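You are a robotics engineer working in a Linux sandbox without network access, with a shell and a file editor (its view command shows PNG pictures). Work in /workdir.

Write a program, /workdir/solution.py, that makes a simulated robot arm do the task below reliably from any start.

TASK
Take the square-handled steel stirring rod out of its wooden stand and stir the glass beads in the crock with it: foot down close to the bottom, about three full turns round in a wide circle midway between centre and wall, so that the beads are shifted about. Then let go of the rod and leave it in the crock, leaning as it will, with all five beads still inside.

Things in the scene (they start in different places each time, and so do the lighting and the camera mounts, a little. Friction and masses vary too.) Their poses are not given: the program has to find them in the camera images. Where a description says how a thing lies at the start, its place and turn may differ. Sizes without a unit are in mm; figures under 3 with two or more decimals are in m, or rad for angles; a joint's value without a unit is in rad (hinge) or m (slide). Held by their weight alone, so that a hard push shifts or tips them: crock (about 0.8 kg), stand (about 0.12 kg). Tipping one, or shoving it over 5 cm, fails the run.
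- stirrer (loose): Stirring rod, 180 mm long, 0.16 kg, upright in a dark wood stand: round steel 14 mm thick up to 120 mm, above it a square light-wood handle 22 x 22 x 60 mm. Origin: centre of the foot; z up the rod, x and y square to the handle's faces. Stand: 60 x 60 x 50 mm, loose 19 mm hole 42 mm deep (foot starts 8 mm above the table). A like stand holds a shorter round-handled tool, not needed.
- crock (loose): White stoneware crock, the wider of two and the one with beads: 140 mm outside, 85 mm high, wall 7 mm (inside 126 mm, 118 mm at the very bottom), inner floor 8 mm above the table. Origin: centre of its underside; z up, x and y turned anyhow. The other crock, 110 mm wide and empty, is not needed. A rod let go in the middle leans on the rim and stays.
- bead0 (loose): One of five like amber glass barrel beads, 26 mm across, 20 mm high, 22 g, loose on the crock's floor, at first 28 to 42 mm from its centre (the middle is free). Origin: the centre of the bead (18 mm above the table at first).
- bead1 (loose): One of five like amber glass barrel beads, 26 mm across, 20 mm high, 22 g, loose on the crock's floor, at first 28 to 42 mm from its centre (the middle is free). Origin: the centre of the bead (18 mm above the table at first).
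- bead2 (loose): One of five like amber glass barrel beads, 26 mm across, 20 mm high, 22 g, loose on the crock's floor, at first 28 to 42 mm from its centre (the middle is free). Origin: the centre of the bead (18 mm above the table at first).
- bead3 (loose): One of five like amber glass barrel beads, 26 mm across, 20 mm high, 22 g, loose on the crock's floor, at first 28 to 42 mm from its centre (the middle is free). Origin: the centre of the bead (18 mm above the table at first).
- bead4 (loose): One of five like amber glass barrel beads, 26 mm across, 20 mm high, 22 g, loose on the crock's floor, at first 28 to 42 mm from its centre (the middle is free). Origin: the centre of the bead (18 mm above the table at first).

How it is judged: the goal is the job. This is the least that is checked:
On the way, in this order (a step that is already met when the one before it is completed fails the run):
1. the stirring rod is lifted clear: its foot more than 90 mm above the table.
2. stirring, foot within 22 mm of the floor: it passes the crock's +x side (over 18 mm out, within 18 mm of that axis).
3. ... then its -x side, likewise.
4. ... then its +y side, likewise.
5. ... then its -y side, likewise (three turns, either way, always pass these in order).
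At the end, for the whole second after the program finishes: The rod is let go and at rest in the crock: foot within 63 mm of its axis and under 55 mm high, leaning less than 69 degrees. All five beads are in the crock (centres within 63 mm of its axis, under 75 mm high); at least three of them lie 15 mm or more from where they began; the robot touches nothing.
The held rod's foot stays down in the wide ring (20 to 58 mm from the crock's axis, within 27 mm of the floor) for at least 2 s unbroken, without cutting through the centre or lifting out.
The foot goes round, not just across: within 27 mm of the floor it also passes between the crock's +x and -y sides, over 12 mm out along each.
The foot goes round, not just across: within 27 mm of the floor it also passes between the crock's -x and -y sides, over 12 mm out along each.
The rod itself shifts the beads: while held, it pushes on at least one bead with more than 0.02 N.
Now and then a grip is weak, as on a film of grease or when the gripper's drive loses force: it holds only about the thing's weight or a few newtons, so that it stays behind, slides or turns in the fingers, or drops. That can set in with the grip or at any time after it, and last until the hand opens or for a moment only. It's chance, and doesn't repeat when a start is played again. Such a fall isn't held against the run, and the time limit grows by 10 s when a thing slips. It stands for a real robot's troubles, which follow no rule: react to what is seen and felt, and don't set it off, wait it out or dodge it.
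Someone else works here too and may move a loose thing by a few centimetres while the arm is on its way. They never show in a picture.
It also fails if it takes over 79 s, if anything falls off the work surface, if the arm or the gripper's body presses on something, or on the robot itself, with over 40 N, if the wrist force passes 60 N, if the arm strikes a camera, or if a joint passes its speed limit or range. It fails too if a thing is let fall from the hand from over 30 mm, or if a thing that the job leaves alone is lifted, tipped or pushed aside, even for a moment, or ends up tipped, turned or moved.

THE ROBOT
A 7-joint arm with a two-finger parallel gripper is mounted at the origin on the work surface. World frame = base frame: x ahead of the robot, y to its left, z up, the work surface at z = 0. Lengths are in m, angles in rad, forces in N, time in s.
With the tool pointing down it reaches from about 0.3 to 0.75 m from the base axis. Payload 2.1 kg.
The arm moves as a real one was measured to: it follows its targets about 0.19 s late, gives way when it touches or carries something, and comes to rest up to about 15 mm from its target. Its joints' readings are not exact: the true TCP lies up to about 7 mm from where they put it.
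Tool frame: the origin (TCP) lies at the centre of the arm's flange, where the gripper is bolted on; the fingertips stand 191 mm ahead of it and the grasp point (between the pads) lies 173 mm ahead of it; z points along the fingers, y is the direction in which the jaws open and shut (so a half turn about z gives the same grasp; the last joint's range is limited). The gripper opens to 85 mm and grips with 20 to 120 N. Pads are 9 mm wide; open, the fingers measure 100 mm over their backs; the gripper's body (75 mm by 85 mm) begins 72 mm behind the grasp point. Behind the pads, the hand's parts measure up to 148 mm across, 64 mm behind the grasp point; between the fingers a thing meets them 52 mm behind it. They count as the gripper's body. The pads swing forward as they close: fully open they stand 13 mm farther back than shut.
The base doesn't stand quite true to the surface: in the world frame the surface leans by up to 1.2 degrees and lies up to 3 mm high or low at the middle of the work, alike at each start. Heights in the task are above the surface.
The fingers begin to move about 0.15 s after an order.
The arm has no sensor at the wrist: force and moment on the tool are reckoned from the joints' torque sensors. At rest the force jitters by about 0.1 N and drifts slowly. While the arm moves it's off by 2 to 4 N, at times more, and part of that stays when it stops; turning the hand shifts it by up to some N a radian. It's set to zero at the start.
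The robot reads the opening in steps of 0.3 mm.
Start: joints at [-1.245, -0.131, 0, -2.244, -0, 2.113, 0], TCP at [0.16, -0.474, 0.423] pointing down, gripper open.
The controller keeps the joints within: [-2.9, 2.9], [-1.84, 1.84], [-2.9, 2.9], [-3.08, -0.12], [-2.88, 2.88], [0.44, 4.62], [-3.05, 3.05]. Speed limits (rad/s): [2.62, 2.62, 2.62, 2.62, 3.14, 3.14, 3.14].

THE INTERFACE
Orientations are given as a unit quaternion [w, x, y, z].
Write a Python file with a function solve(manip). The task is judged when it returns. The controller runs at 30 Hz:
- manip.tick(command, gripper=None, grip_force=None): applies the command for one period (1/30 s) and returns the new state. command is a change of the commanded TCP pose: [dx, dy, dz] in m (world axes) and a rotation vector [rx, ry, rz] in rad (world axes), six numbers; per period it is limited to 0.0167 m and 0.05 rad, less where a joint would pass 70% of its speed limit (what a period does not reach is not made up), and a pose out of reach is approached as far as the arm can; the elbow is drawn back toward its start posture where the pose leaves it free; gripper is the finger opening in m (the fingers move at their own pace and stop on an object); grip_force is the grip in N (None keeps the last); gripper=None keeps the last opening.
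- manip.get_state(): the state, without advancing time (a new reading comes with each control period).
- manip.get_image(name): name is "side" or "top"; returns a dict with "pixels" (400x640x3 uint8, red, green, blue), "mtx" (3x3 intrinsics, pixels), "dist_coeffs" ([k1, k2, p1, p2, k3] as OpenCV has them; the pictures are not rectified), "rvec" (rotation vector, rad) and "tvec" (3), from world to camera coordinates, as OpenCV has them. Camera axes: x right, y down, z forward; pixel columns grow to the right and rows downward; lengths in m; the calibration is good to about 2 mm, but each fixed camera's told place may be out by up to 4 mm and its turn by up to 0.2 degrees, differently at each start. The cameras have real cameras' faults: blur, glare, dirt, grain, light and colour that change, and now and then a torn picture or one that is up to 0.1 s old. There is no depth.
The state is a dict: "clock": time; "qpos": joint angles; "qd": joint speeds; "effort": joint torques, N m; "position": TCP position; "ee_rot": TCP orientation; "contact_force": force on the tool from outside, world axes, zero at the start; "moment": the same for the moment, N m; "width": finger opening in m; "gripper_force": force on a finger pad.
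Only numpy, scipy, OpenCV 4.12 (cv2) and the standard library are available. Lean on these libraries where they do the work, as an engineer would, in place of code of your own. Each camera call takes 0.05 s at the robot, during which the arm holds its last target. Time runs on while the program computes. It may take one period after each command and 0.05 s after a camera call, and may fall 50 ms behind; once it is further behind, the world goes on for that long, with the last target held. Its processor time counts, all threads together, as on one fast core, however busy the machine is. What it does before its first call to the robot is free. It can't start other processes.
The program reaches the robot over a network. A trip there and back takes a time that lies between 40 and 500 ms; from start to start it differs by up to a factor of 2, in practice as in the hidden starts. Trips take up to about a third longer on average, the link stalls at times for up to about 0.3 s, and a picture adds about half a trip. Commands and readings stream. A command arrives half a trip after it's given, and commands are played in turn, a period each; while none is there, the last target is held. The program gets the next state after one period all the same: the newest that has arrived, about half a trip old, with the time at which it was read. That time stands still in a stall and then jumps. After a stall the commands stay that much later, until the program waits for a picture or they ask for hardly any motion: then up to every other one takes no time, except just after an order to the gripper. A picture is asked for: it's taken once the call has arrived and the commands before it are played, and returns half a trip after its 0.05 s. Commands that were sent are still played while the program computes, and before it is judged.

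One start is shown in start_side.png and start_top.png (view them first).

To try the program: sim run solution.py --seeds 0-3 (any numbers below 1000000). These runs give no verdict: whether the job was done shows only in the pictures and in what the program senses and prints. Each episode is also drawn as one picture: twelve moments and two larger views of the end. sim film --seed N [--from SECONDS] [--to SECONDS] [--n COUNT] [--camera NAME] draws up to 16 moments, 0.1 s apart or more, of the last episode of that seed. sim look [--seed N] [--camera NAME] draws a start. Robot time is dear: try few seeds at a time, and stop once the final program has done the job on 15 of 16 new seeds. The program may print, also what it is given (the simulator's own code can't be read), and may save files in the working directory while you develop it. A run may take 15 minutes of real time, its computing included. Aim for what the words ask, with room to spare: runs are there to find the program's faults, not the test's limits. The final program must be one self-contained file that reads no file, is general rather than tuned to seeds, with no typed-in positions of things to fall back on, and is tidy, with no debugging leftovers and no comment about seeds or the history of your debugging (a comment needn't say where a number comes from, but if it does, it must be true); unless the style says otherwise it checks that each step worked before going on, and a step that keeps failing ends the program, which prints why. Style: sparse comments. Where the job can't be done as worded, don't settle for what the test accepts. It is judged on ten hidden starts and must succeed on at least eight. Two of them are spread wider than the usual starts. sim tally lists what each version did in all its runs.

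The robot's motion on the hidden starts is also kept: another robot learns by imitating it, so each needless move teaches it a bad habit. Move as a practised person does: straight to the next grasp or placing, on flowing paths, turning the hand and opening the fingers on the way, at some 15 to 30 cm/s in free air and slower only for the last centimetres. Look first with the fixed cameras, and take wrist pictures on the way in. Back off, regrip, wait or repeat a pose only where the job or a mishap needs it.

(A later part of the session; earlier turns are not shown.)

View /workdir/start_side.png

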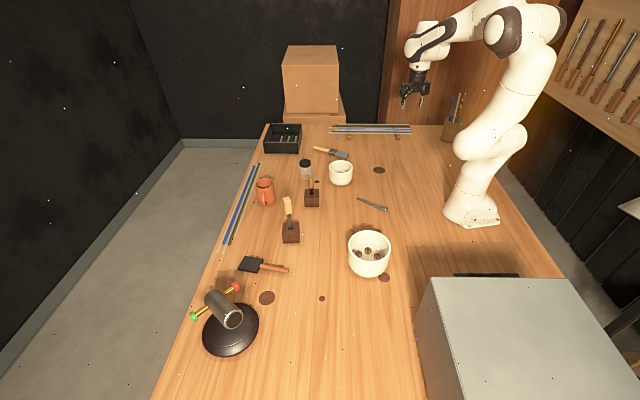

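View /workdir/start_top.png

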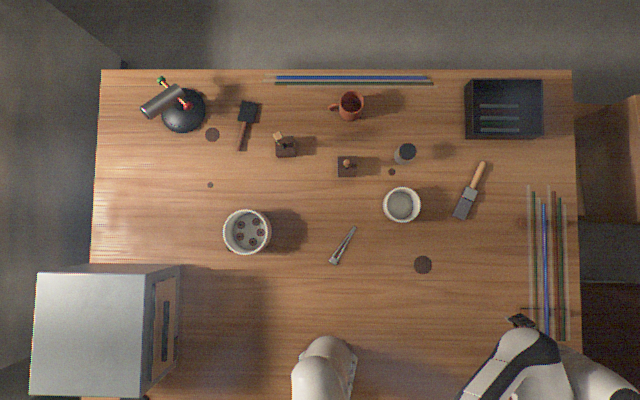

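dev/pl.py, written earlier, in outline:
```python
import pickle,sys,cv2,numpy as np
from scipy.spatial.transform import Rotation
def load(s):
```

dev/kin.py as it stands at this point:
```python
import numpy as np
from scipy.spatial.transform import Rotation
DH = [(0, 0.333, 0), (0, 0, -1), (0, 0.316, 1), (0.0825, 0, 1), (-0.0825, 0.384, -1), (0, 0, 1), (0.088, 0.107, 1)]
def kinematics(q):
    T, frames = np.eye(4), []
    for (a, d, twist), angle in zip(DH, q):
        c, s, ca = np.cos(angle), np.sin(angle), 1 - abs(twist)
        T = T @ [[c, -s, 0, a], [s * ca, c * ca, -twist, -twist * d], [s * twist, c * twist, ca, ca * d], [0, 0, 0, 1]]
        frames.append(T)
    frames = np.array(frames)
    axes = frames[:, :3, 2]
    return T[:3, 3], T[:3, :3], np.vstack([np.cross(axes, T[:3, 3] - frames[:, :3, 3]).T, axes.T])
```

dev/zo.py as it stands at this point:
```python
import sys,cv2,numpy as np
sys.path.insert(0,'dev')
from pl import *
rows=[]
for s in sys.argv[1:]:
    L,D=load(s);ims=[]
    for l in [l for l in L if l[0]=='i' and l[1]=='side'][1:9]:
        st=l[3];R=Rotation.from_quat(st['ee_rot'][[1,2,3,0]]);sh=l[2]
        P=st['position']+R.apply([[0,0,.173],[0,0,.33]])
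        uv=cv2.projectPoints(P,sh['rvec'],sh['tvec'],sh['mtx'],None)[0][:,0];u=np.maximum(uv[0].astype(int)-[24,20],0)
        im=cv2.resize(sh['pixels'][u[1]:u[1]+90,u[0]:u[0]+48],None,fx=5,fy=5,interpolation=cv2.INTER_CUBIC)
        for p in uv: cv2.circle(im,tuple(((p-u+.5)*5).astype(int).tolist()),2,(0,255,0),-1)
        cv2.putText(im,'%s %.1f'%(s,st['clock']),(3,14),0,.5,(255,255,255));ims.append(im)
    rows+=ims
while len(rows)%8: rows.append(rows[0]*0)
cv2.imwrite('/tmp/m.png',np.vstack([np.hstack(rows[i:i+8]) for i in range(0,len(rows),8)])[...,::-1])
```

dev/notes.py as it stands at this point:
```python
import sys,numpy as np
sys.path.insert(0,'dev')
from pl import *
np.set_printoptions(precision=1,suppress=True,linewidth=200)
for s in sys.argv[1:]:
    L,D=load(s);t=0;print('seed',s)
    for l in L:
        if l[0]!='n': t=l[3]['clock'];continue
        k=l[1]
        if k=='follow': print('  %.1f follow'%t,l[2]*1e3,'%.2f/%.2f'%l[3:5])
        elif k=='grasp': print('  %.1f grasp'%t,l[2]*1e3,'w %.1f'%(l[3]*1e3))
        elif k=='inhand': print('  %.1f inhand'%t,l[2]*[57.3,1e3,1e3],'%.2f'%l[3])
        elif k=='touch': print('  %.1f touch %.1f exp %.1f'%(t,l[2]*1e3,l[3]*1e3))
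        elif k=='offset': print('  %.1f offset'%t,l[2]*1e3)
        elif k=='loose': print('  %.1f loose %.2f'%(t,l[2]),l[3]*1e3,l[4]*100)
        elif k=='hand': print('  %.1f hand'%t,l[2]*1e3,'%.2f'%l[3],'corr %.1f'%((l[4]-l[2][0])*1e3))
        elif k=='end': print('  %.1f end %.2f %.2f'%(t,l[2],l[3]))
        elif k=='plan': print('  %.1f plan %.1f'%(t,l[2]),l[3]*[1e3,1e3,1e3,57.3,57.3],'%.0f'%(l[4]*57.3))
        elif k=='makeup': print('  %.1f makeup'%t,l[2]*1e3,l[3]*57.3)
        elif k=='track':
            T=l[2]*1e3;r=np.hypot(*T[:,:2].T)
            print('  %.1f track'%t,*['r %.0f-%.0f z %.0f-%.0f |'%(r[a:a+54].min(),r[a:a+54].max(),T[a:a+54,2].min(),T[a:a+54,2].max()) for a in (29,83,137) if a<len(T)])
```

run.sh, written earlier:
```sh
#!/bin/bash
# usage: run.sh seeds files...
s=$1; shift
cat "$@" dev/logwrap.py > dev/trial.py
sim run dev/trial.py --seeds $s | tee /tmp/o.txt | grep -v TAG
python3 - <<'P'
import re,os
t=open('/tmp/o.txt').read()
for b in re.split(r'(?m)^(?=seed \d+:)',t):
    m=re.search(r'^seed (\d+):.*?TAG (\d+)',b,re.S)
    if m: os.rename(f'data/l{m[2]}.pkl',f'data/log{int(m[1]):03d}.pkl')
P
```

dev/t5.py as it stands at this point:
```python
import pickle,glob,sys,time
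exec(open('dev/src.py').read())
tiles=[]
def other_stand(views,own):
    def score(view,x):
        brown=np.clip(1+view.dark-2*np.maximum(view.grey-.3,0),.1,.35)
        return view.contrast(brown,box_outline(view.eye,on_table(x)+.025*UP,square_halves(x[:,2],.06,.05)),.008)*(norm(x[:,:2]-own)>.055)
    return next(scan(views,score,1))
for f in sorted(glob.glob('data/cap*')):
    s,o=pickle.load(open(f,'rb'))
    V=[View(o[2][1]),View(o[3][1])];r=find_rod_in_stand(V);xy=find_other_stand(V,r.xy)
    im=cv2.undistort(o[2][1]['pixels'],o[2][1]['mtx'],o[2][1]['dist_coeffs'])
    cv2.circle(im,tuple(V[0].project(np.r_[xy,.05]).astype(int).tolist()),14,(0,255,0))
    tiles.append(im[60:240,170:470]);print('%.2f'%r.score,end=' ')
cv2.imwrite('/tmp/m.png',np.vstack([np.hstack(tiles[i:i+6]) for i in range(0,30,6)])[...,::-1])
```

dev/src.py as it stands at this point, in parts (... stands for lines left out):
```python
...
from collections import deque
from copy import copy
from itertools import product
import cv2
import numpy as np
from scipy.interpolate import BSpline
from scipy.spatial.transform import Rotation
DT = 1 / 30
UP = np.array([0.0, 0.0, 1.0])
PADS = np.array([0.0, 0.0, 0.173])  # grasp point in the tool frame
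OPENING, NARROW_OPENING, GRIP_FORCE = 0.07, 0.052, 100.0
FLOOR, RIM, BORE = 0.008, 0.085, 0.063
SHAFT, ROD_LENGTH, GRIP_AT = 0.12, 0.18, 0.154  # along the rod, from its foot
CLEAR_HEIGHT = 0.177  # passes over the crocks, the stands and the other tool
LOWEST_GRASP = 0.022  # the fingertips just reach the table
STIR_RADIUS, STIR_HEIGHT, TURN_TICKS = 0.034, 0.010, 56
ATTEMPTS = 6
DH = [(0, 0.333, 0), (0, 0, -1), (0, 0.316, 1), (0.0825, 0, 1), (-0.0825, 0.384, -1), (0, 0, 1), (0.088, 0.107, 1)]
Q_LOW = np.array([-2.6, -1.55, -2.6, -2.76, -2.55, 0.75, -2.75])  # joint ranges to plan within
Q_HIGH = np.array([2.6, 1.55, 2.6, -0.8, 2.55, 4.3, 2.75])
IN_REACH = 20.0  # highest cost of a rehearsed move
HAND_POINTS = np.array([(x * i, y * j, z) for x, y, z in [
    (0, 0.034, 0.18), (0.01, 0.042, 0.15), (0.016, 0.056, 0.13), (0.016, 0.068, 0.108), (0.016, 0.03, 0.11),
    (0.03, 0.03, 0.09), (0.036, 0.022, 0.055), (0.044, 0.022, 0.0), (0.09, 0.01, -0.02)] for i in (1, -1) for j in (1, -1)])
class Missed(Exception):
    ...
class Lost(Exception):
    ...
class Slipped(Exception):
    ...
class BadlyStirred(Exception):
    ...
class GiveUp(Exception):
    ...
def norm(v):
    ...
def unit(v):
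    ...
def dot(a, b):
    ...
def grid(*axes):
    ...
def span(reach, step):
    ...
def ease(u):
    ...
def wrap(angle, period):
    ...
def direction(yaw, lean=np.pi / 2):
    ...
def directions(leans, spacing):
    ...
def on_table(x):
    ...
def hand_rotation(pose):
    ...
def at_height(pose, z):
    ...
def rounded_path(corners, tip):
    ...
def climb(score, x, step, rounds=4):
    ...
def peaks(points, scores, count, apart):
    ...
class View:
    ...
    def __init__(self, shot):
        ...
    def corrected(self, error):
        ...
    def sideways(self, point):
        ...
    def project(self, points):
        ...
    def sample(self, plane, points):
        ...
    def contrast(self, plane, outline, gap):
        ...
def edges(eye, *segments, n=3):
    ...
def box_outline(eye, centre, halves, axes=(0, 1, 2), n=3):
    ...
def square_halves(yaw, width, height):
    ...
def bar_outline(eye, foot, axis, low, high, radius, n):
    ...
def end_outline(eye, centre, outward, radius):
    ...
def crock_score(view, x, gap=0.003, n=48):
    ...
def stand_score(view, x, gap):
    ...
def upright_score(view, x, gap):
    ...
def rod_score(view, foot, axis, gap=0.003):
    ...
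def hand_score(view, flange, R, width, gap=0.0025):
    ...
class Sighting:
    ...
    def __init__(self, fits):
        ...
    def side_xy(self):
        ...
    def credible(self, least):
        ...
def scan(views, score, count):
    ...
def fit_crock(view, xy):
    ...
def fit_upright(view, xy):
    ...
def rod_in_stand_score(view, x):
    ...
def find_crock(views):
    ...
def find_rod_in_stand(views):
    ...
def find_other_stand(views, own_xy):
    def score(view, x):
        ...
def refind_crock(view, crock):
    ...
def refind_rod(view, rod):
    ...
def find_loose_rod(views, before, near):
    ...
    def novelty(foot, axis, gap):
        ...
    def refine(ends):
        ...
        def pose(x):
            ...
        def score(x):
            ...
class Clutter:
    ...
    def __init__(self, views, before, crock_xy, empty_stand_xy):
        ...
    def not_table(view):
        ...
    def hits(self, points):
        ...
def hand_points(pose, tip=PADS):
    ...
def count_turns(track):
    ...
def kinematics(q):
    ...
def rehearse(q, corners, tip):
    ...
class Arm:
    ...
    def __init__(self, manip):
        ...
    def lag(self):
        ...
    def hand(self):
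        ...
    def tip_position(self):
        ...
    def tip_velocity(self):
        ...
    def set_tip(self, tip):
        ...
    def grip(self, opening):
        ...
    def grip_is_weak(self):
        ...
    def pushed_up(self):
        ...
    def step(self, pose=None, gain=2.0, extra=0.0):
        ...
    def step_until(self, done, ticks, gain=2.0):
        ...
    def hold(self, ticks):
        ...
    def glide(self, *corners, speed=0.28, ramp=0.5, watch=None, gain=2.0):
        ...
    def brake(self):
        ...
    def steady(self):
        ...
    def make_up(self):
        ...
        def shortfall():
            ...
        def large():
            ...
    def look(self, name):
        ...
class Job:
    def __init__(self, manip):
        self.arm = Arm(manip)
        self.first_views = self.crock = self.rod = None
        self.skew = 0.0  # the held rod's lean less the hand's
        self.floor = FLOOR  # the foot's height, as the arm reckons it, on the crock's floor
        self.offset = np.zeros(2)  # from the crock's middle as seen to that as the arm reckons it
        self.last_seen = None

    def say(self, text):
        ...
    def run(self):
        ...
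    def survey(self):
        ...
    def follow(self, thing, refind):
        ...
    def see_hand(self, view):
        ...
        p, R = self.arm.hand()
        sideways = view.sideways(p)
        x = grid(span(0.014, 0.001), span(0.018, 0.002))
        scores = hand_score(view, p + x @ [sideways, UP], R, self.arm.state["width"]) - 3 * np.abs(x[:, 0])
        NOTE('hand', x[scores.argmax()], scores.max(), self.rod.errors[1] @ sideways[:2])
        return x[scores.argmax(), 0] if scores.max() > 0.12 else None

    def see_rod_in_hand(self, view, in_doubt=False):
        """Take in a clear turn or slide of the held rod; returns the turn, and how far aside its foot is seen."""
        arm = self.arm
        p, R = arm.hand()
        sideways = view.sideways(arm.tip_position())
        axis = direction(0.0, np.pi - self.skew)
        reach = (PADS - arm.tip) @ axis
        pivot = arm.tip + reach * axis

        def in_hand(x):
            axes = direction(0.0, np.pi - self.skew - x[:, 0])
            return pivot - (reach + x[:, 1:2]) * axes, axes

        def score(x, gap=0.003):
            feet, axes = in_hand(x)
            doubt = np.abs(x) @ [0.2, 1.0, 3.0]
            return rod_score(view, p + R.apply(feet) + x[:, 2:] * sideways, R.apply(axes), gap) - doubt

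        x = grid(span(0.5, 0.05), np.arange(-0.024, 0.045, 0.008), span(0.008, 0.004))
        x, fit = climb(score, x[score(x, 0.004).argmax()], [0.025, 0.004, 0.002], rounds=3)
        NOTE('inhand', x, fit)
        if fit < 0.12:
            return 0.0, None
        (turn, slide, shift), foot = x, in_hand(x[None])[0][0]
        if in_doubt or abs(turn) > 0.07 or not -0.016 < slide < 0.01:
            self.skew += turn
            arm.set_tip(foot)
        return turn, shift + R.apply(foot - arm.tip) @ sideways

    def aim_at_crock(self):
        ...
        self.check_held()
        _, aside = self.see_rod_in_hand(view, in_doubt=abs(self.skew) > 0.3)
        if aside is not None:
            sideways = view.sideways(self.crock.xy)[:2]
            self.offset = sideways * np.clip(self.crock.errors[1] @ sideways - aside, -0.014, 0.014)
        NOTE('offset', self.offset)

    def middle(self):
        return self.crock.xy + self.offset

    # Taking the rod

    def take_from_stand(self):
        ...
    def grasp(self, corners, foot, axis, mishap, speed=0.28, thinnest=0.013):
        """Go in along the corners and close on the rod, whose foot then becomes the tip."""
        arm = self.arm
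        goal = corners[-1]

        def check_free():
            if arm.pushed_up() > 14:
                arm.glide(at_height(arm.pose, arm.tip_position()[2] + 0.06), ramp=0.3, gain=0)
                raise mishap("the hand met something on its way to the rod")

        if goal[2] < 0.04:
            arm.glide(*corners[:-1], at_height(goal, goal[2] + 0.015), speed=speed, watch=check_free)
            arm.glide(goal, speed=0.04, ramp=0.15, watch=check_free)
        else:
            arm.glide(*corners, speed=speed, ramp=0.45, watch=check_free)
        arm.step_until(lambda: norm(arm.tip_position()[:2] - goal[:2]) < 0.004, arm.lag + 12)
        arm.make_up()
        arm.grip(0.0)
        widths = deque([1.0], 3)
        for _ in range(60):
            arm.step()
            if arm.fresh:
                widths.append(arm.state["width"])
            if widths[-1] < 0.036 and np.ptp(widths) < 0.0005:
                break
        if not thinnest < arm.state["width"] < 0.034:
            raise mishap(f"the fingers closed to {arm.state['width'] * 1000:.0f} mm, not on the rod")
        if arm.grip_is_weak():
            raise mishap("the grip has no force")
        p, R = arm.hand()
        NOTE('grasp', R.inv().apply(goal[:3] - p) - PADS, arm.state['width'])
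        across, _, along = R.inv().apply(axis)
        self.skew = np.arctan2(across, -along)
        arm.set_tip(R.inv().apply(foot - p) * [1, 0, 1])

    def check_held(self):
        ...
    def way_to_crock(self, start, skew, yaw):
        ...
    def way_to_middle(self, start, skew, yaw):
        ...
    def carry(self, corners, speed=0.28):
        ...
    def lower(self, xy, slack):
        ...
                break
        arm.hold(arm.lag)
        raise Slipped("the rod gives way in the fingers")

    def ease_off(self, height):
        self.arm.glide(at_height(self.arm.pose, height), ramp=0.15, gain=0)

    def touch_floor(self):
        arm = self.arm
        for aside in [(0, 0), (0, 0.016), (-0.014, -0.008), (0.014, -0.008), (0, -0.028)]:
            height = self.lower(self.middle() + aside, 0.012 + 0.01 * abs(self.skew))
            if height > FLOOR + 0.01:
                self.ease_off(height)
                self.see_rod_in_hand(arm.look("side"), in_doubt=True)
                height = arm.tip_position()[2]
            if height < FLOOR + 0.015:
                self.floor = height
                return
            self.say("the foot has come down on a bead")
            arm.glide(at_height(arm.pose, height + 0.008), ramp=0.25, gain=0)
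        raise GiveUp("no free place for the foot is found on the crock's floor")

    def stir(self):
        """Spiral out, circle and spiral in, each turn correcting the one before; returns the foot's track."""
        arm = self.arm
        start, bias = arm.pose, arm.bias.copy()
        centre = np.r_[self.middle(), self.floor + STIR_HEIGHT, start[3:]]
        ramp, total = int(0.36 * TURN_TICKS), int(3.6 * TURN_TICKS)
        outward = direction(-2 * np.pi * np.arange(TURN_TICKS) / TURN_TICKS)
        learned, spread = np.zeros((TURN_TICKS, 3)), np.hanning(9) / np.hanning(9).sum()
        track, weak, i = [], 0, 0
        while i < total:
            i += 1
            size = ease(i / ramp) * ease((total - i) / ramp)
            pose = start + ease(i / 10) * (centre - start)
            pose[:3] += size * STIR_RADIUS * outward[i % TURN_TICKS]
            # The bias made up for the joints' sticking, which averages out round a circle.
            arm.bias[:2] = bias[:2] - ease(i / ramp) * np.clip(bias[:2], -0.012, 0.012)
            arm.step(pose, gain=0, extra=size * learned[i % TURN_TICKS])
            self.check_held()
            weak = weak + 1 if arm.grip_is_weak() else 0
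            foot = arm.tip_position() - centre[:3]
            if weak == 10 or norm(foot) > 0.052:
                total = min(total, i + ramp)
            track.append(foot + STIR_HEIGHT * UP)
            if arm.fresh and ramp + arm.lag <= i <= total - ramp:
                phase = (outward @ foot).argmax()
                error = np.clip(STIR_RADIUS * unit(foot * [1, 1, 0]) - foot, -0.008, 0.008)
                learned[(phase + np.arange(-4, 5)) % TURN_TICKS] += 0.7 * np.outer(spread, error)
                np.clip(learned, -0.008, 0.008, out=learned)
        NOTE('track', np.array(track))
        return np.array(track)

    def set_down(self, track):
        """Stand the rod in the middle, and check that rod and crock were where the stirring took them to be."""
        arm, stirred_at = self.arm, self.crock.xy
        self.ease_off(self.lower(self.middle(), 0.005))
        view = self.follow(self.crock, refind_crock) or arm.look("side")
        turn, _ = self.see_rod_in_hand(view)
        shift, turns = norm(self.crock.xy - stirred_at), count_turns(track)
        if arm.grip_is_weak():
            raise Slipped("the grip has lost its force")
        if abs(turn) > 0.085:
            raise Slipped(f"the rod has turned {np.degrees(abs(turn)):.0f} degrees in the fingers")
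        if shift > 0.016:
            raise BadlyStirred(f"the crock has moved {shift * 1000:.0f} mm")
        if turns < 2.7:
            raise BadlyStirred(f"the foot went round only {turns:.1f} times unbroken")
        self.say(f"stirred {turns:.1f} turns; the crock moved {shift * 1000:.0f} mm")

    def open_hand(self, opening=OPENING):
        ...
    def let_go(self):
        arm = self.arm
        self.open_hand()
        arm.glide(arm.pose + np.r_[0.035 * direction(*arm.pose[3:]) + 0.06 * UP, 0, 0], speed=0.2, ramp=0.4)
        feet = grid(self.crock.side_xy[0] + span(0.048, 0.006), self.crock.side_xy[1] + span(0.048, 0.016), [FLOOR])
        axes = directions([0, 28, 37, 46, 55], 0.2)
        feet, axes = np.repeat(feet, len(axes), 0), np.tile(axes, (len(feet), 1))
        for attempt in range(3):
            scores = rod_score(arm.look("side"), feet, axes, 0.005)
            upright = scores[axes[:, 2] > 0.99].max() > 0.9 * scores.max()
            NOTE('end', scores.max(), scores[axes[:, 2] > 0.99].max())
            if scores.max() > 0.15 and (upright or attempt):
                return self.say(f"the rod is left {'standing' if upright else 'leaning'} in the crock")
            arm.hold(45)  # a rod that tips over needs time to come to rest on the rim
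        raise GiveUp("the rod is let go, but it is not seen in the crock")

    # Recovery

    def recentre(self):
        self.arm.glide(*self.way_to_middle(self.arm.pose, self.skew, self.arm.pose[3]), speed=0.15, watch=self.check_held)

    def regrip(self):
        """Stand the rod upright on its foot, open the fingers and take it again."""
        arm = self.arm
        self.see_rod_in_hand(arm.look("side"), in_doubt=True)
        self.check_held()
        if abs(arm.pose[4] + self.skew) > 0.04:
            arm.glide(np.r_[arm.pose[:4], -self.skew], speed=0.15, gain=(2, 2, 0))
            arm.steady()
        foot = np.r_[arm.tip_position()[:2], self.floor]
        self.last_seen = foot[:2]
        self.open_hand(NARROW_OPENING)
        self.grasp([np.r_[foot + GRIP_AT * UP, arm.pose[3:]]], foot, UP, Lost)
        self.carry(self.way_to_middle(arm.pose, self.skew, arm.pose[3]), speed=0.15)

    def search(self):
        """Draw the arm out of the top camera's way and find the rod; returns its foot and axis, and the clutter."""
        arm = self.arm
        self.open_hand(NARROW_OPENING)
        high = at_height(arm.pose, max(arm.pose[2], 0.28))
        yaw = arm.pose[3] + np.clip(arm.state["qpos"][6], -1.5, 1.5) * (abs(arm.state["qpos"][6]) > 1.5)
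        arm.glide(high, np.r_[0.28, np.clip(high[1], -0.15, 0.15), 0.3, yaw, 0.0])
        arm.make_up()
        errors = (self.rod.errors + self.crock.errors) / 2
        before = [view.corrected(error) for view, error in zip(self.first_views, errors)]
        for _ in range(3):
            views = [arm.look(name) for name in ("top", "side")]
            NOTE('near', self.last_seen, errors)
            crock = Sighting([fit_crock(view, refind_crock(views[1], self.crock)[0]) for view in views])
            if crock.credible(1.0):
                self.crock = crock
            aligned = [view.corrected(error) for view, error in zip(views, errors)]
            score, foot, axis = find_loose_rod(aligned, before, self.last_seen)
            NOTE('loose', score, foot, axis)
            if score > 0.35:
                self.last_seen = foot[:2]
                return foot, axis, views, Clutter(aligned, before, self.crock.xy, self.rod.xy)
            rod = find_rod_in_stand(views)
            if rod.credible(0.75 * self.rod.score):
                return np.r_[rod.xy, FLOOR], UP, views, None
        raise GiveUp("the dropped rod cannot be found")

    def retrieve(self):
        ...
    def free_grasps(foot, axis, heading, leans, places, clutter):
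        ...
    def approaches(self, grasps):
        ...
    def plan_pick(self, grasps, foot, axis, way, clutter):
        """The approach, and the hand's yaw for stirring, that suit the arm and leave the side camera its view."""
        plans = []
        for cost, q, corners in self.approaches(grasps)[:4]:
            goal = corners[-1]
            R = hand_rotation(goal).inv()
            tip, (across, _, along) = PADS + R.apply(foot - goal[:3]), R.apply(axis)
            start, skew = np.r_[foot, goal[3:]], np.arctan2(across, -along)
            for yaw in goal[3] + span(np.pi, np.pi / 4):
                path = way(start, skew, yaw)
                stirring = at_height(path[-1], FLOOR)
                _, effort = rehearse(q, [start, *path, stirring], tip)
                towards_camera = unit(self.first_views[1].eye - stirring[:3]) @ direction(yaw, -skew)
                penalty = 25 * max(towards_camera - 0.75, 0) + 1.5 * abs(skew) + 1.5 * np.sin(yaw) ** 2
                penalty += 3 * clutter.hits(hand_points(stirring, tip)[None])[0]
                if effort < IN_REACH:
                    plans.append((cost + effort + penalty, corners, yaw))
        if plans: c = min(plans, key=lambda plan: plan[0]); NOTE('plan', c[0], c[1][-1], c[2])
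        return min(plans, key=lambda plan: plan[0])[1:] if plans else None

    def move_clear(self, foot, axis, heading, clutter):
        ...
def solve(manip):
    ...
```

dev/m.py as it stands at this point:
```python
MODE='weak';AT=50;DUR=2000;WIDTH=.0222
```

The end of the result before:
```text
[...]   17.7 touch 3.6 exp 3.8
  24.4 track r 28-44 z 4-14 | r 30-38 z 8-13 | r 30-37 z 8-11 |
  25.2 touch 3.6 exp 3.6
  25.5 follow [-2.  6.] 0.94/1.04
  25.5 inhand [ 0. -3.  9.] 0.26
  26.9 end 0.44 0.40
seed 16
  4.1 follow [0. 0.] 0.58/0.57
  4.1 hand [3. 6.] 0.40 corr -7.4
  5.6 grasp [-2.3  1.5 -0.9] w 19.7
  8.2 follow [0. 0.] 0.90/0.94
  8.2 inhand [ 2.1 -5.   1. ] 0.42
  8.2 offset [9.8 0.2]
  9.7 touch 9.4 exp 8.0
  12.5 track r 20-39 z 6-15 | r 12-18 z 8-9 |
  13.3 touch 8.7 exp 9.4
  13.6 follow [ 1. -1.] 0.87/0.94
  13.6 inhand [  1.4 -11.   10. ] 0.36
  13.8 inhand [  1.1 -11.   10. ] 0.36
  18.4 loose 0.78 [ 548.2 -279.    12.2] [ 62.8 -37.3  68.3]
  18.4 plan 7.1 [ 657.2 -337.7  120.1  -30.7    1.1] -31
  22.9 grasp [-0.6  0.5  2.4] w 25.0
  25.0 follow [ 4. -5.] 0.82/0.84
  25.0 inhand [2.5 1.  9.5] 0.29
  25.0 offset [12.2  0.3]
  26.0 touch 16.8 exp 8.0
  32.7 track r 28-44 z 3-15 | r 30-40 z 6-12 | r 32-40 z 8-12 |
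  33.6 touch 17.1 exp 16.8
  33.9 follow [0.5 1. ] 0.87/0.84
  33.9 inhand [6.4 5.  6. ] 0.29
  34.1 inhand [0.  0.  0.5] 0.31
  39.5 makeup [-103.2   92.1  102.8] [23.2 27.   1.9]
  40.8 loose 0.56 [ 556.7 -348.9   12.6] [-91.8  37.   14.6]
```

```bash
cd /workdir; python3 - <<'E'
import sys;sys.path.insert(0,'dev')
from pl import *
from kin import *
np.set_printoptions(precision=2,suppress=True,linewidth=220)
for s,t0 in((14,26),(13,27),(16,29),(10,32),(11,22),(7,25),(6,23),(8,22),(15,21),(3,14)):
    L,D=load(s);t=D['clock'];k=(t>t0)&(t<t0+1.9);q=D['qpos'][k]
    J=kinematics(q.mean(0))[2]
    T=[l[2] for l in L if l[0]=='n' and l[1]=='track'];T=[x for x in T if len(x)>150][0];r=np.hypot(*T[29:83,:2].T)*1e3
    print(s,q.mean(0),np.ptp(q,axis=0),np.linalg.svd(J)[1][-1].round(3),D['position'][k].mean(0),r.min().round(),r.max().round())
E
python3 dev/zo.py 16 15; sim film --seed 12 --from 12.5 --to 15 --n 8
```

View /tmp/m.png

```text
14 [-0.44  0.11  0.21 -2.34  1.21  3.01 -1.42] [0.14 0.14 0.08 0.16 0.17 0.06 0.16] 0.083 [ 0.49 -0.18  0.32] 20.0 41.0
13 [-0.64 -0.15 -0.17 -2.55  0.94  2.56 -1.73] [0.11 0.17 0.09 0.18 0.05 0.07 0.06] 0.164 [ 0.31 -0.33  0.33] 26.0 41.0
16 [-0.22  0.24 -0.17 -2.41  0.29  3.44 -0.14] [0.35 0.13 0.19 0.2  0.25 0.05 0.12] 0.079 [ 0.49 -0.23  0.31] 28.0 44.0
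10 [-0.04  0.73  0.22 -1.38  0.41  1.55 -2.4 ] [0.08 0.2  0.05 0.33 0.03 0.12 0.08] 0.129 [0.65 0.14 0.27] 26.0 37.0
11 [ 0.15  0.57  0.22 -1.69  0.45  1.42 -2.6 ] [0.09 0.15 0.03 0.26 0.05 0.1  0.07] 0.167 [0.52 0.25 0.26] 25.0 38.0
7 [-1.32  0.38  0.3  -2.17  1.29  1.87  0.64] [0.1  0.1  0.05 0.17 0.09 0.08 0.05] 0.217 [ 0.34 -0.41  0.23] 30.0 39.0
6 [ 0.09  0.77  0.26 -1.39  0.41  1.31 -2.53] [0.09 0.2  0.02 0.35 0.03 0.14 0.08] 0.13 [0.58 0.24 0.25] 25.0 35.0
8 [ 0.02  0.38  0.13 -1.89  0.41  1.6  -2.63] [0.09 0.14 0.04 0.22 0.04 0.07 0.07] 0.187 [0.54 0.12 0.28] 27.0 37.0
15 [ 0.46  0.14  0.02 -2.12  0.04  2.23  0.91] [0.06 0.15 0.05 0.2  0.   0.03 0.09] 0.208 [0.5  0.26 0.34] 28.0 44.0
3 [-0.67  0.07 -0.02 -2.21 -0.01  2.28 -0.98] [0.07 0.16 0.07 0.2  0.   0.01 0.09] 0.215 [ 0.41 -0.34  0.35] 28.0 41.0
picture: /workdir/pics/part_1_12.png
```

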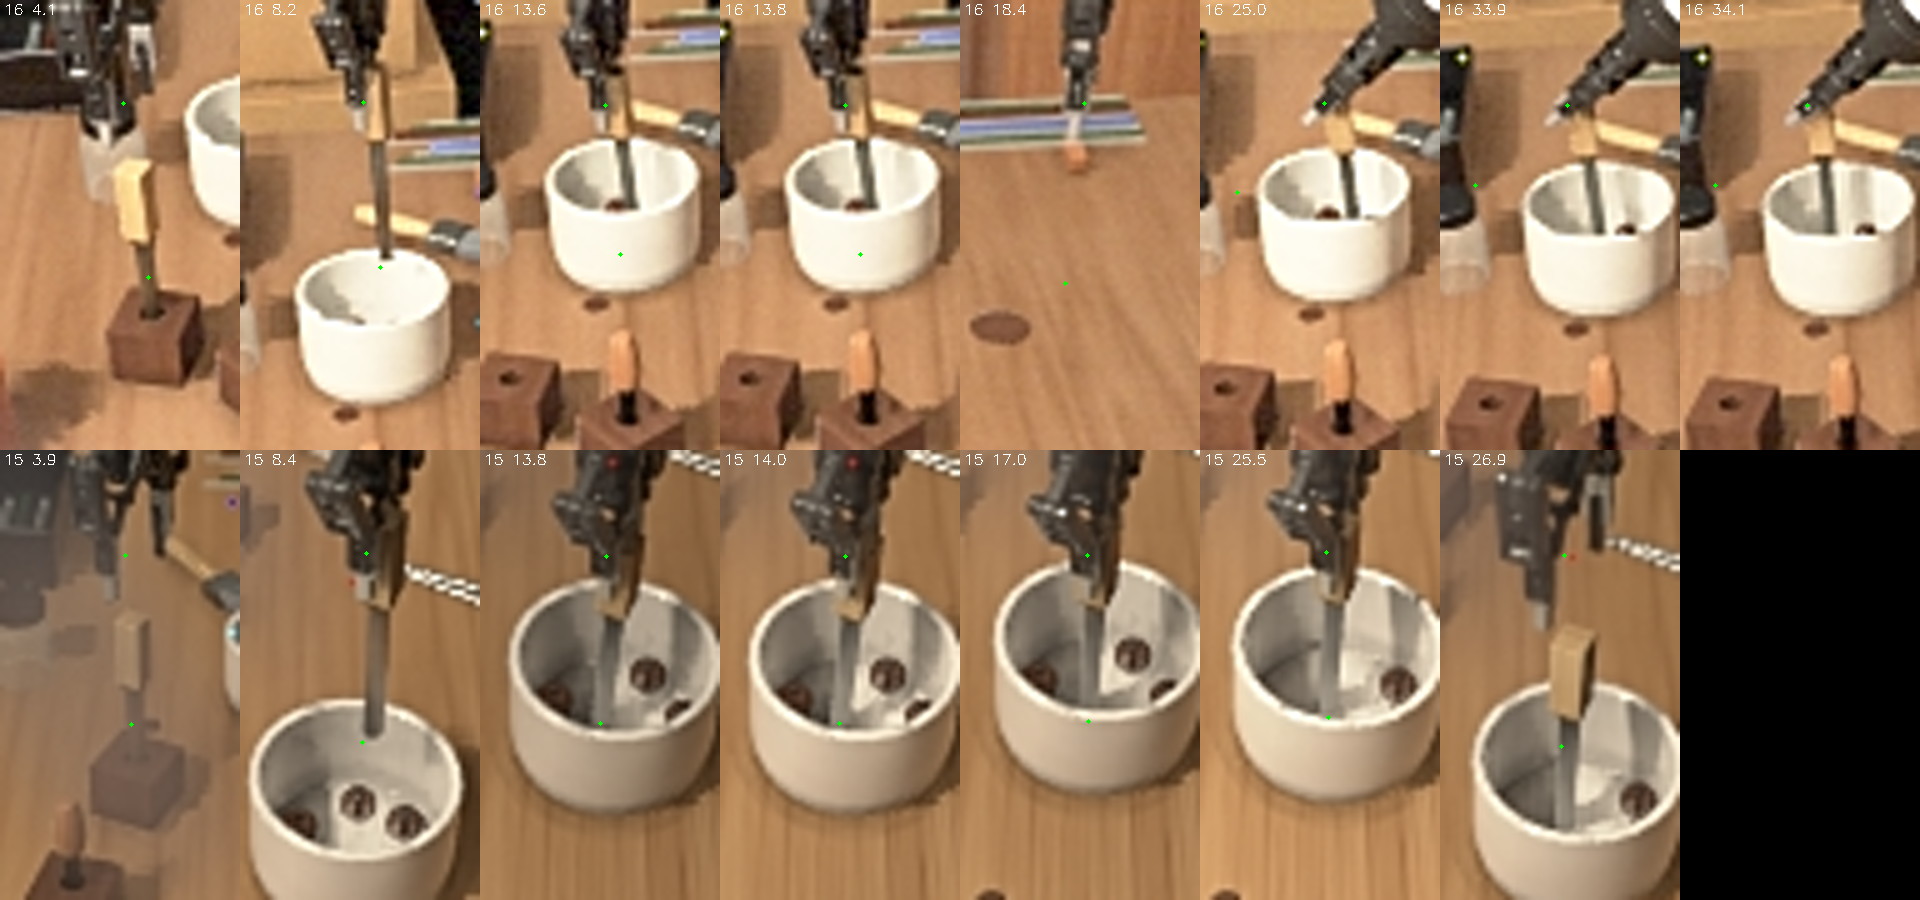

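```bash
cd /workdir; cat > dev/t6.py <<'E'
import sys;sys.path.insert(0,'dev')
from pl import load
exec(open('dev/src.py').read())
np.set_printoptions(precision=1,suppress=True,linewidth=220)
for s in sys.argv[1:]:
    L,D=load(s);out=''
    last=None;n=0
    for l in L:
        if l[0]=='i': last=l
        if l[0]=='n' and l[1]=='hand':
            st=last[3];tw=kinematics(st['qpos'])[2]@st['qd'];out+='hover %s v %s |'%(l[2]*1e3,tw[:3]*1e3)
        if l[0]=='n' and l[1]=='inhand' and n<2:
            n+=1;st=last[3];v=View(last[2]);p=st['position'];R=Rotation.from_quat(np.roll(st['ee_rot'],-1));sw=v.sideways(p)
            x=grid(span(.014,.001),span(.018,.002));sc=hand_score(v,p+x@[sw,UP],R,st['width'])
            out+=' hand %s %.2f rod %s |'%(x[sc.argmax()]*1e3,sc.max(),l[2]*[57.3,1e3,1e3])
    print(s,out)
E
python3 dev/t6.py 2 3 4 13 14 15 16
```

View /workdir/pics/part_1_12.png

```text
2  hand [-4.  6.] 0.40 rod [ 1.8  0.  -6.5] | hand [-2.  2.] 0.36 rod [ 2.5  0.  -4.5] |
3  hand [ 6. 12.] 0.22 rod [ 0. -9.  0.] | hand [7. 4.] 0.26 rod [ 1.8 -4.  -0.5] |
4  hand [-2. 10.] 0.37 rod [ 0.4 -6.  -8. ] | hand [1. 4.] 0.36 rod [ 2.5 -2.  -5.5] |
13 hover [4. 6.] v [6.  2.8 7.5] | hand [2. 6.] 0.24 rod [1.8 0.  0. ] | hand [8. 2.] 0.30 rod [ 6.1 -2.  10.5] |
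14 hover [4. 4.] v [6.9 6.9 9.1] | hand [1. 4.] 0.42 rod [ 1.8 -2.   0. ] | hand [6. 4.] 0.42 rod [ 7.9 -2.   1.5] |
15 hover [6. 2.] v [ 5.8 -1.   8. ] | hand [0. 4.] 0.36 rod [ 0. -6.  6.] | hand [4. 4.] 0.31 rod [-2.5  6.   6.5] |
16 hover [3. 6.] v [6.6 3.7 7.1] | hand [0. 6.] 0.46 rod [ 2.1 -5.   1. ] | hand [0. 6.] 0.41 rod [  1.4 -11.   10. ] |
```

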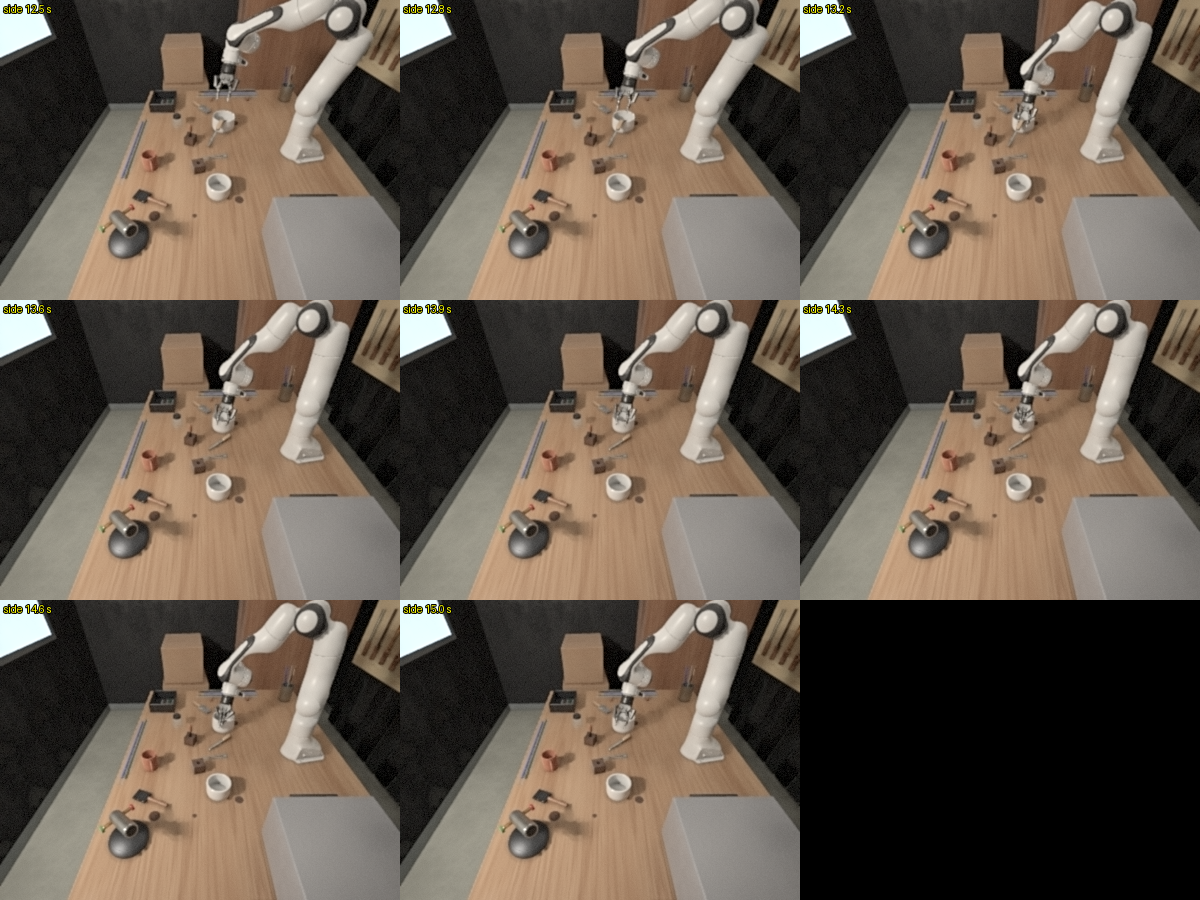

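```bash
cd /workdir; python3 - <<'E'
s=open('dev/src.py').read()
def rep(a,b,n=1):
    global s
    assert s.count(a)==n,a
    s=s.replace(a,b)
def between(a,b,new):
    global s
    i=s.index(a);j=s.index(b,i);s=s[:i]+new+s[j:]
between('    def see_rod_in_hand','    def middle(self)','''    def see_rod_in_hand(self, view, hanging=False, in_doubt=False):
        """Take in a clear turn of the held rod, and its slide if all of it is seen.

        Returns the turn, and how far to the side the picture shows the hand, and the foot beyond that."""
        arm = self.arm
        p, R = arm.hand()
        sideways, drift = view.sideways(arm.tip_position()), self.see_hand(view) or 0.0
        axis = direction(0.0, np.pi - self.skew)
        reach = (PADS - arm.tip) @ axis
        pivot = arm.tip + reach * axis

        def in_hand(x):
            axes = direction(0.0, np.pi - self.skew - x[:, 0])
            return pivot - (reach + x[:, 1:2]) * axes, axes

        def score(x, gap=0.003):
            feet, axes = in_hand(x)
            doubt = np.abs(x) @ [0.2, 1.0, 0] + (x[:, 2] / 0.04) ** 2
            return rod_score(view, p + R.apply(feet) + (drift + x[:, 2:]) * sideways, R.apply(axes), gap) - doubt

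        x = grid(span(0.5, 0.05), np.arange(-0.024, 0.045, 0.008), span(0.008, 0.004))
        x, fit = climb(score, x[score(x, 0.004).argmax()], [0.025, 0.004, 0.002], rounds=3)
        NOTE('inhand', x, fit)
        if fit < 0.12:
            return 0.0, drift, 0.0
        turn, slide, shift = x
        foot = in_hand(np.array([[turn, slide * hanging]]))[0][0]
        if in_doubt or abs(turn) > 0.07 or (hanging and slide > 0.008):
            self.skew += turn
            arm.set_tip(foot)
        return turn, drift, shift + R.apply(foot - arm.tip) @ sideways

    def aim_at_crock(self):
        self.arm.steady()
        view = self.follow(self.crock, refind_crock)
        if not view:
            raise GiveUp("the crock is no longer seen")
        self.check_held()
        _, drift, shift = self.see_rod_in_hand(view, hanging=self.arm.pose[2] > RIM, in_doubt=abs(self.skew) > 0.3)
        sideways = view.sideways(self.crock.xy)[:2]
        self.offset = sideways * np.clip(self.crock.errors[1] @ sideways - drift - shift, -0.016, 0.016)
        NOTE('offset', self.offset)

''')
between('    def touch_floor','    def stir(','''    def touch_floor(self):
        """Feel for the floor; what is met too high up is a bead, unless it is as high at three places."""
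        arm, heights = self.arm, []
        for aside in [(0, 0), (0, 0.018), (-0.016, -0.009), (0.016, -0.009), (0, -0.03)]:
            height = self.lower(self.middle() + aside, 0.012 + 0.01 * abs(self.skew))
            heights.append(height)
            if height < max(FLOOR + 0.013, heights[0] - 0.012) or np.sum(np.abs(np.array(heights) - height) < 0.004) == 3:
                self.floor = height
                return
            self.say("the foot has come down on something high")
            arm.glide(at_height(arm.pose, height + 0.008), ramp=0.25, gain=0)
        raise GiveUp("no free place for the foot is found on the crock's floor")

''')
rep("np.clip(learned, -0.008, 0.008, out=learned)","np.clip(learned, -0.012, 0.012, out=learned)")
rep("turn, _ = self.see_rod_in_hand(view)","turn = self.see_rod_in_hand(view)[0]")
rep('''            raise Slipped(f"the rod has turned {np.degrees(abs(turn)):.0f} degrees in the fingers")
''','''            mishap, self.has_turned = Slipped if self.has_turned else BadlyStirred, True
            raise mishap(f"the rod has turned {np.degrees(abs(turn)):.0f} degrees in the fingers")
''')
rep("        self.last_seen = None\n","        self.last_seen = None\n        self.has_turned = False\n")
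rep("> 0.9 * scores.max()","> 0.8 * scores.max()")
between('    def regrip(','    def search(','''    def regrip(self):
        """Stand the rod upright on its foot, open the fingers and take it again."""
        arm = self.arm
        view = arm.look("side")
        shift = self.see_rod_in_hand(view, in_doubt=True)[2]
        self.check_held()
        if abs(arm.pose[4] + self.skew) > 0.03:
            arm.glide(np.r_[arm.pose[:4], -self.skew], speed=0.15, gain=(2, 2, 0))
            arm.hold(arm.lag)
        self.floor = np.clip(self.floor, FLOOR - 0.005, FLOOR + 0.005)
        foot = np.r_[arm.tip_position()[:2], self.floor] + shift * view.sideways(arm.pose)
        self.last_seen = foot[:2]
        arm.grip(NARROW_OPENING)
        arm.hold(6)
        arm.set_tip(PADS)
        self.grasp([np.r_[foot + GRIP_AT * UP, arm.pose[3:]]], foot, UP, Lost)
        self.carry(self.way_to_middle(arm.pose, self.skew, arm.pose[3]), speed=0.15)

''')
between('        high = at_height(arm.pose, max','        arm.make_up()\n        errors','''        high = at_height(arm.pose, max(arm.pose[2], 0.29))
        wrist = arm.state["qpos"][6]
        away = np.r_[0.31, np.clip(high[1], -0.15, 0.15), 0.31, high[3] + wrist - np.clip(wrist, -1.0, 1.0), 0.0]
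        arm.glide(high, np.r_[high[:2], 0.31, high[3], 0.0], away)
''')
rep("_, effort = rehearse(q, [start, *path, stirring], tip)","stirring_q, effort = rehearse(q, [start, *path, stirring], tip)")
rep("                penalty += 3 * clutter","                penalty += 80 * max(0.16 - np.linalg.svd(kinematics(stirring_q)[2])[1][-1], 0)\n                penalty += 3 * clutter")
open('dev/src.py','w').write(s)
E
echo "MODE='drop';AT=50;DUR=20;WIDTH=.06" > dev/m.py; dev/run.sh 14 dev/src.py dev/m.py dev/h_crock.py | grep -v -e printed
echo "MODE='weak';AT=50;DUR=2000;WIDTH=.0222" > dev/m.py; dev/run.sh 16-17 dev/src.py dev/m.py dev/h_crock.py | grep -v -e printed
echo "MODE='moment';AT=70;DUR=8;WIDTH=.0235" > dev/m.py; dev/run.sh 18 dev/src.py dev/m.py dev/h_crock.py | grep -v -e printed
python3 dev/notes.py 14 16 17 18
```

```text
seed 14: ran (34.63 s, 0.92 s of it while the program computed)
  peaks (forces smoothed over 0.04 s; joint_speed as a share of its limit): {'wrist_N': 7.68, 'joint_speed': 0.67}
      0.3 s  rod at [ 0.691 -0.017], crock at [ 0.595 -0.181]
    INJECT drop 11.1417
     12.6 s  the rod has left the fingers
     15.4 s  rod found with its foot at [ 0.58  -0.152], leaning 45 degrees
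     31.9 s  stirred 3.1 turns; the crock moved 2 mm
     33.2 s  the rod is left standing in the crock
seed 14 drawn, picture: /workdir/pics/film_59_14.png
1 run
seed 16: ran (29.12 s, 0.26 s of it while the program computed)
  peaks (forces smoothed over 0.04 s; joint_speed as a share of its limit): {'wrist_N': 7.04, 'joint_speed': 0.33}
      0.2 s  rod at [ 0.665 -0.039], crock at [ 0.571 -0.286]
    INJECT weak 11.35
     14.1 s  the rod gives way in the fingers
     26.4 s  stirred 3.2 turns; the crock moved 5 mm
     27.7 s  the rod is left standing in the crock
seed 17: ran (30.4 s, 0.34 s of it while the program computed)
  peaks (forces smoothed over 0.04 s; joint_speed as a share of its limit): {'wrist_N': 8.72, 'joint_speed': 0.32}
      0.3 s  rod at [0.643 0.079], crock at [0.492 0.216]
    INJECT weak 11.5
     13.8 s  the grip has lost its force
     25.9 s  stirred 3.2 turns; the crock moved 1 mm
     29.0 s  the rod is left leaning in the crock
seed 16 drawn, picture: /workdir/pics/film_61_16.png
seed 17 drawn, picture: /workdir/pics/film_61_17.png
2 run
seed 18: ran (22.64 s, 0.28 s of it while the program computed)
  peaks (forces smoothed over 0.04 s; joint_speed as a share of its limit): {'wrist_N': 6.33, 'joint_speed': 0.23}
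      0.3 s  rod at [ 0.565 -0.141], crock at [ 0.464 -0.343]
    INJECT moment 12.8167
     18.1 s  stirred 3.1 turns; the crock moved 6 mm
     21.2 s  the rod is left leaning in the crock
seed 18 drawn, picture: /workdir/pics/film_62_18.png
1 run
seed 14
  4.2 follow [0. 1.] 0.48/0.49
  4.2 hand [4. 4.] 0.27 corr -6.5
  5.7 grasp [-2.3  0.5 -0.7] w 20.0
  8.0 follow [0.  0.5] 0.81/0.81
  8.0 hand [1. 4.] 0.40 corr -4.5
  8.0 inhand [ 1.8 -2.  -0.5] 0.41
  8.0 offset [6.4 0.4]
  9.5 touch 8.4 exp 8.0
  12.3 track r 21-44 z 6-16 | r 15-18 z 11-12 |
  15.4 loose 0.70 [ 580.3 -151.6    8.3] [ 60.8 -36.8  70.4]
  15.4 plan 13.3 [ 682.7 -209.3  119.5  -31.2    0. ] 14
  19.5 grasp [-0.9 -0.1  1.8] w 19.7
  22.4 follow [ 0. -2.] 0.76/0.73
  22.4 hand [4. 2.] 0.35 corr -8.3
  22.4 inhand [ 2.9 -4.   2. ] 0.50
  22.4 offset [7.9 0.6]
  23.8 touch 10.6 exp 8.0
  30.5 track r 25-39 z 7-20 | r 26-36 z 7-15 | r 29-35 z 9-11 |
  31.6 touch 10.8 exp 10.6
  31.9 follow [0.  1.5] 0.75/0.73
  31.9 hand [ 1. -2.] 0.35 corr -5.4
  31.9 inhand [-0.4 -2.   3. ] 0.51
  33.2 end 0.69 0.63
seed 16
  4.1 follow [0. 0.] 0.58/0.57
  4.1 hand [2. 6.] 0.39 corr -6.4
  5.6 grasp [-2.3  1.6 -0.9] w 19.7
  8.2 follow [0. 0.] 0.90/0.94
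  8.2 hand [0. 6.] 0.45 corr -5.0
  8.2 inhand [ 2.9 -4.  -0.5] 0.40
  8.2 offset [10.1  0.2]
  9.7 touch 9.5 exp 8.0
  12.6 track r 23-41 z 6-15 | r 13-20 z 11-12 |
  14.2 hand [0. 8.] 0.38 corr -5.0
  14.2 inhand [ -7.2 -16.    3.5] 0.28
  16.6 grasp [-5.1  0.4 -2.8] w 19.2
  17.7 follow [0. 0.] 0.90/0.94
  17.7 hand [0. 8.] 0.41 corr -4.9
  17.7 inhand [ -1.1 -10.    6. ] 0.43
  17.7 offset [7.  0.2]
  18.5 touch 8.7 exp 9.5
  25.2 track r 27-42 z 8-16 | r 30-40 z 9-13 | r 29-40 z 9-11 |
  26.0 touch 8.7 exp 8.7
  26.4 follow [ 0.5 -4.5] 0.85/0.94
  26.4 hand [0. 6.] 0.40 corr -4.9
  26.4 inhand [ -1.1 -13.    6.5] 0.39
  27.7 end 0.59 0.58
seed 17
  4.4 follow [0.5 0.5] 0.68/0.70
  4.4 hand [4. 6.] 0.38 corr -5.2
  5.9 grasp [-2.5 -0.4 -0.9] w 20.0
  8.3 follow [-0.5  0. ] 1.11/1.13
  8.3 hand [1. 8.] 0.43 corr -3.5
  8.3 inhand [-1.4 -7.   4. ] 0.42
  8.3 offset [ 4.  -0.2]
  9.9 touch 5.4 exp 8.0
  12.7 track r 19-44 z 7-15 | r 12-16 z 11-11 |
  13.4 touch 14.6 exp 5.4
  13.8 follow [0. 1.] 1.07/1.13
  13.8 hand [2. 8.] 0.41 corr -4.5
  13.8 inhand [-3.9 -2.  -1. ] 0.34
  13.9 hand [2. 8.] 0.38 corr -4.5
  13.9 inhand [-8.2 -1.   6. ] 0.32
  16.3 grasp [-0.9  0.7  3.5] w 18.1
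  17.4 follow [0. 0.] 1.04/1.13
  17.4 hand [1. 8.] 0.41 corr -3.3
  17.4 inhand [ -0.4 -12.   10.5] 0.29
  17.4 offset [13.2 -0.7]
  18.2 touch 5.2 exp 5.4
  24.9 track r 28-41 z 4-13 | r 28-40 z 7-13 | r 29-36 z 8-11 |
  25.5 touch 5.1 exp 5.2
  25.9 follow [-1.  1.] 1.04/1.13
  25.9 hand [ 1. 10.] 0.40 corr -3.1
  25.9 inhand [ -0.7 -16.   10.5] 0.30
  27.3 end 0.60 0.48
  29.0 end 0.61 0.49
seed 18
  3.9 follow [0. 0.] 0.53/0.50
  3.9 hand [3. 0.] 0.37 corr -4.3
  6.1 grasp [-0.8 -1.8  1.2] w 20.0
  8.8 follow [0. 2.] 0.78/0.66
  8.8 hand [ 0. -4.] 0.29 corr -1.1
  8.8 inhand [0.7 9.  4. ] 0.41
  8.8 offset [ 4.3 -0.2]
  10.5 touch 0.6 exp 8.0
  17.2 track r 31-42 z 6-16 | r 30-41 z 10-12 | r 31-37 z 10-11 |
  17.8 touch 10.8 exp 0.6
  18.1 follow [0. 6.] 0.68/0.66
  18.1 hand [ 1. -2.] 0.24 corr -2.1
  18.1 inhand [-4.7  3.  -1.5] 0.29
  19.5 end 0.43 0.22
  21.2 end 0.42 0.22
```

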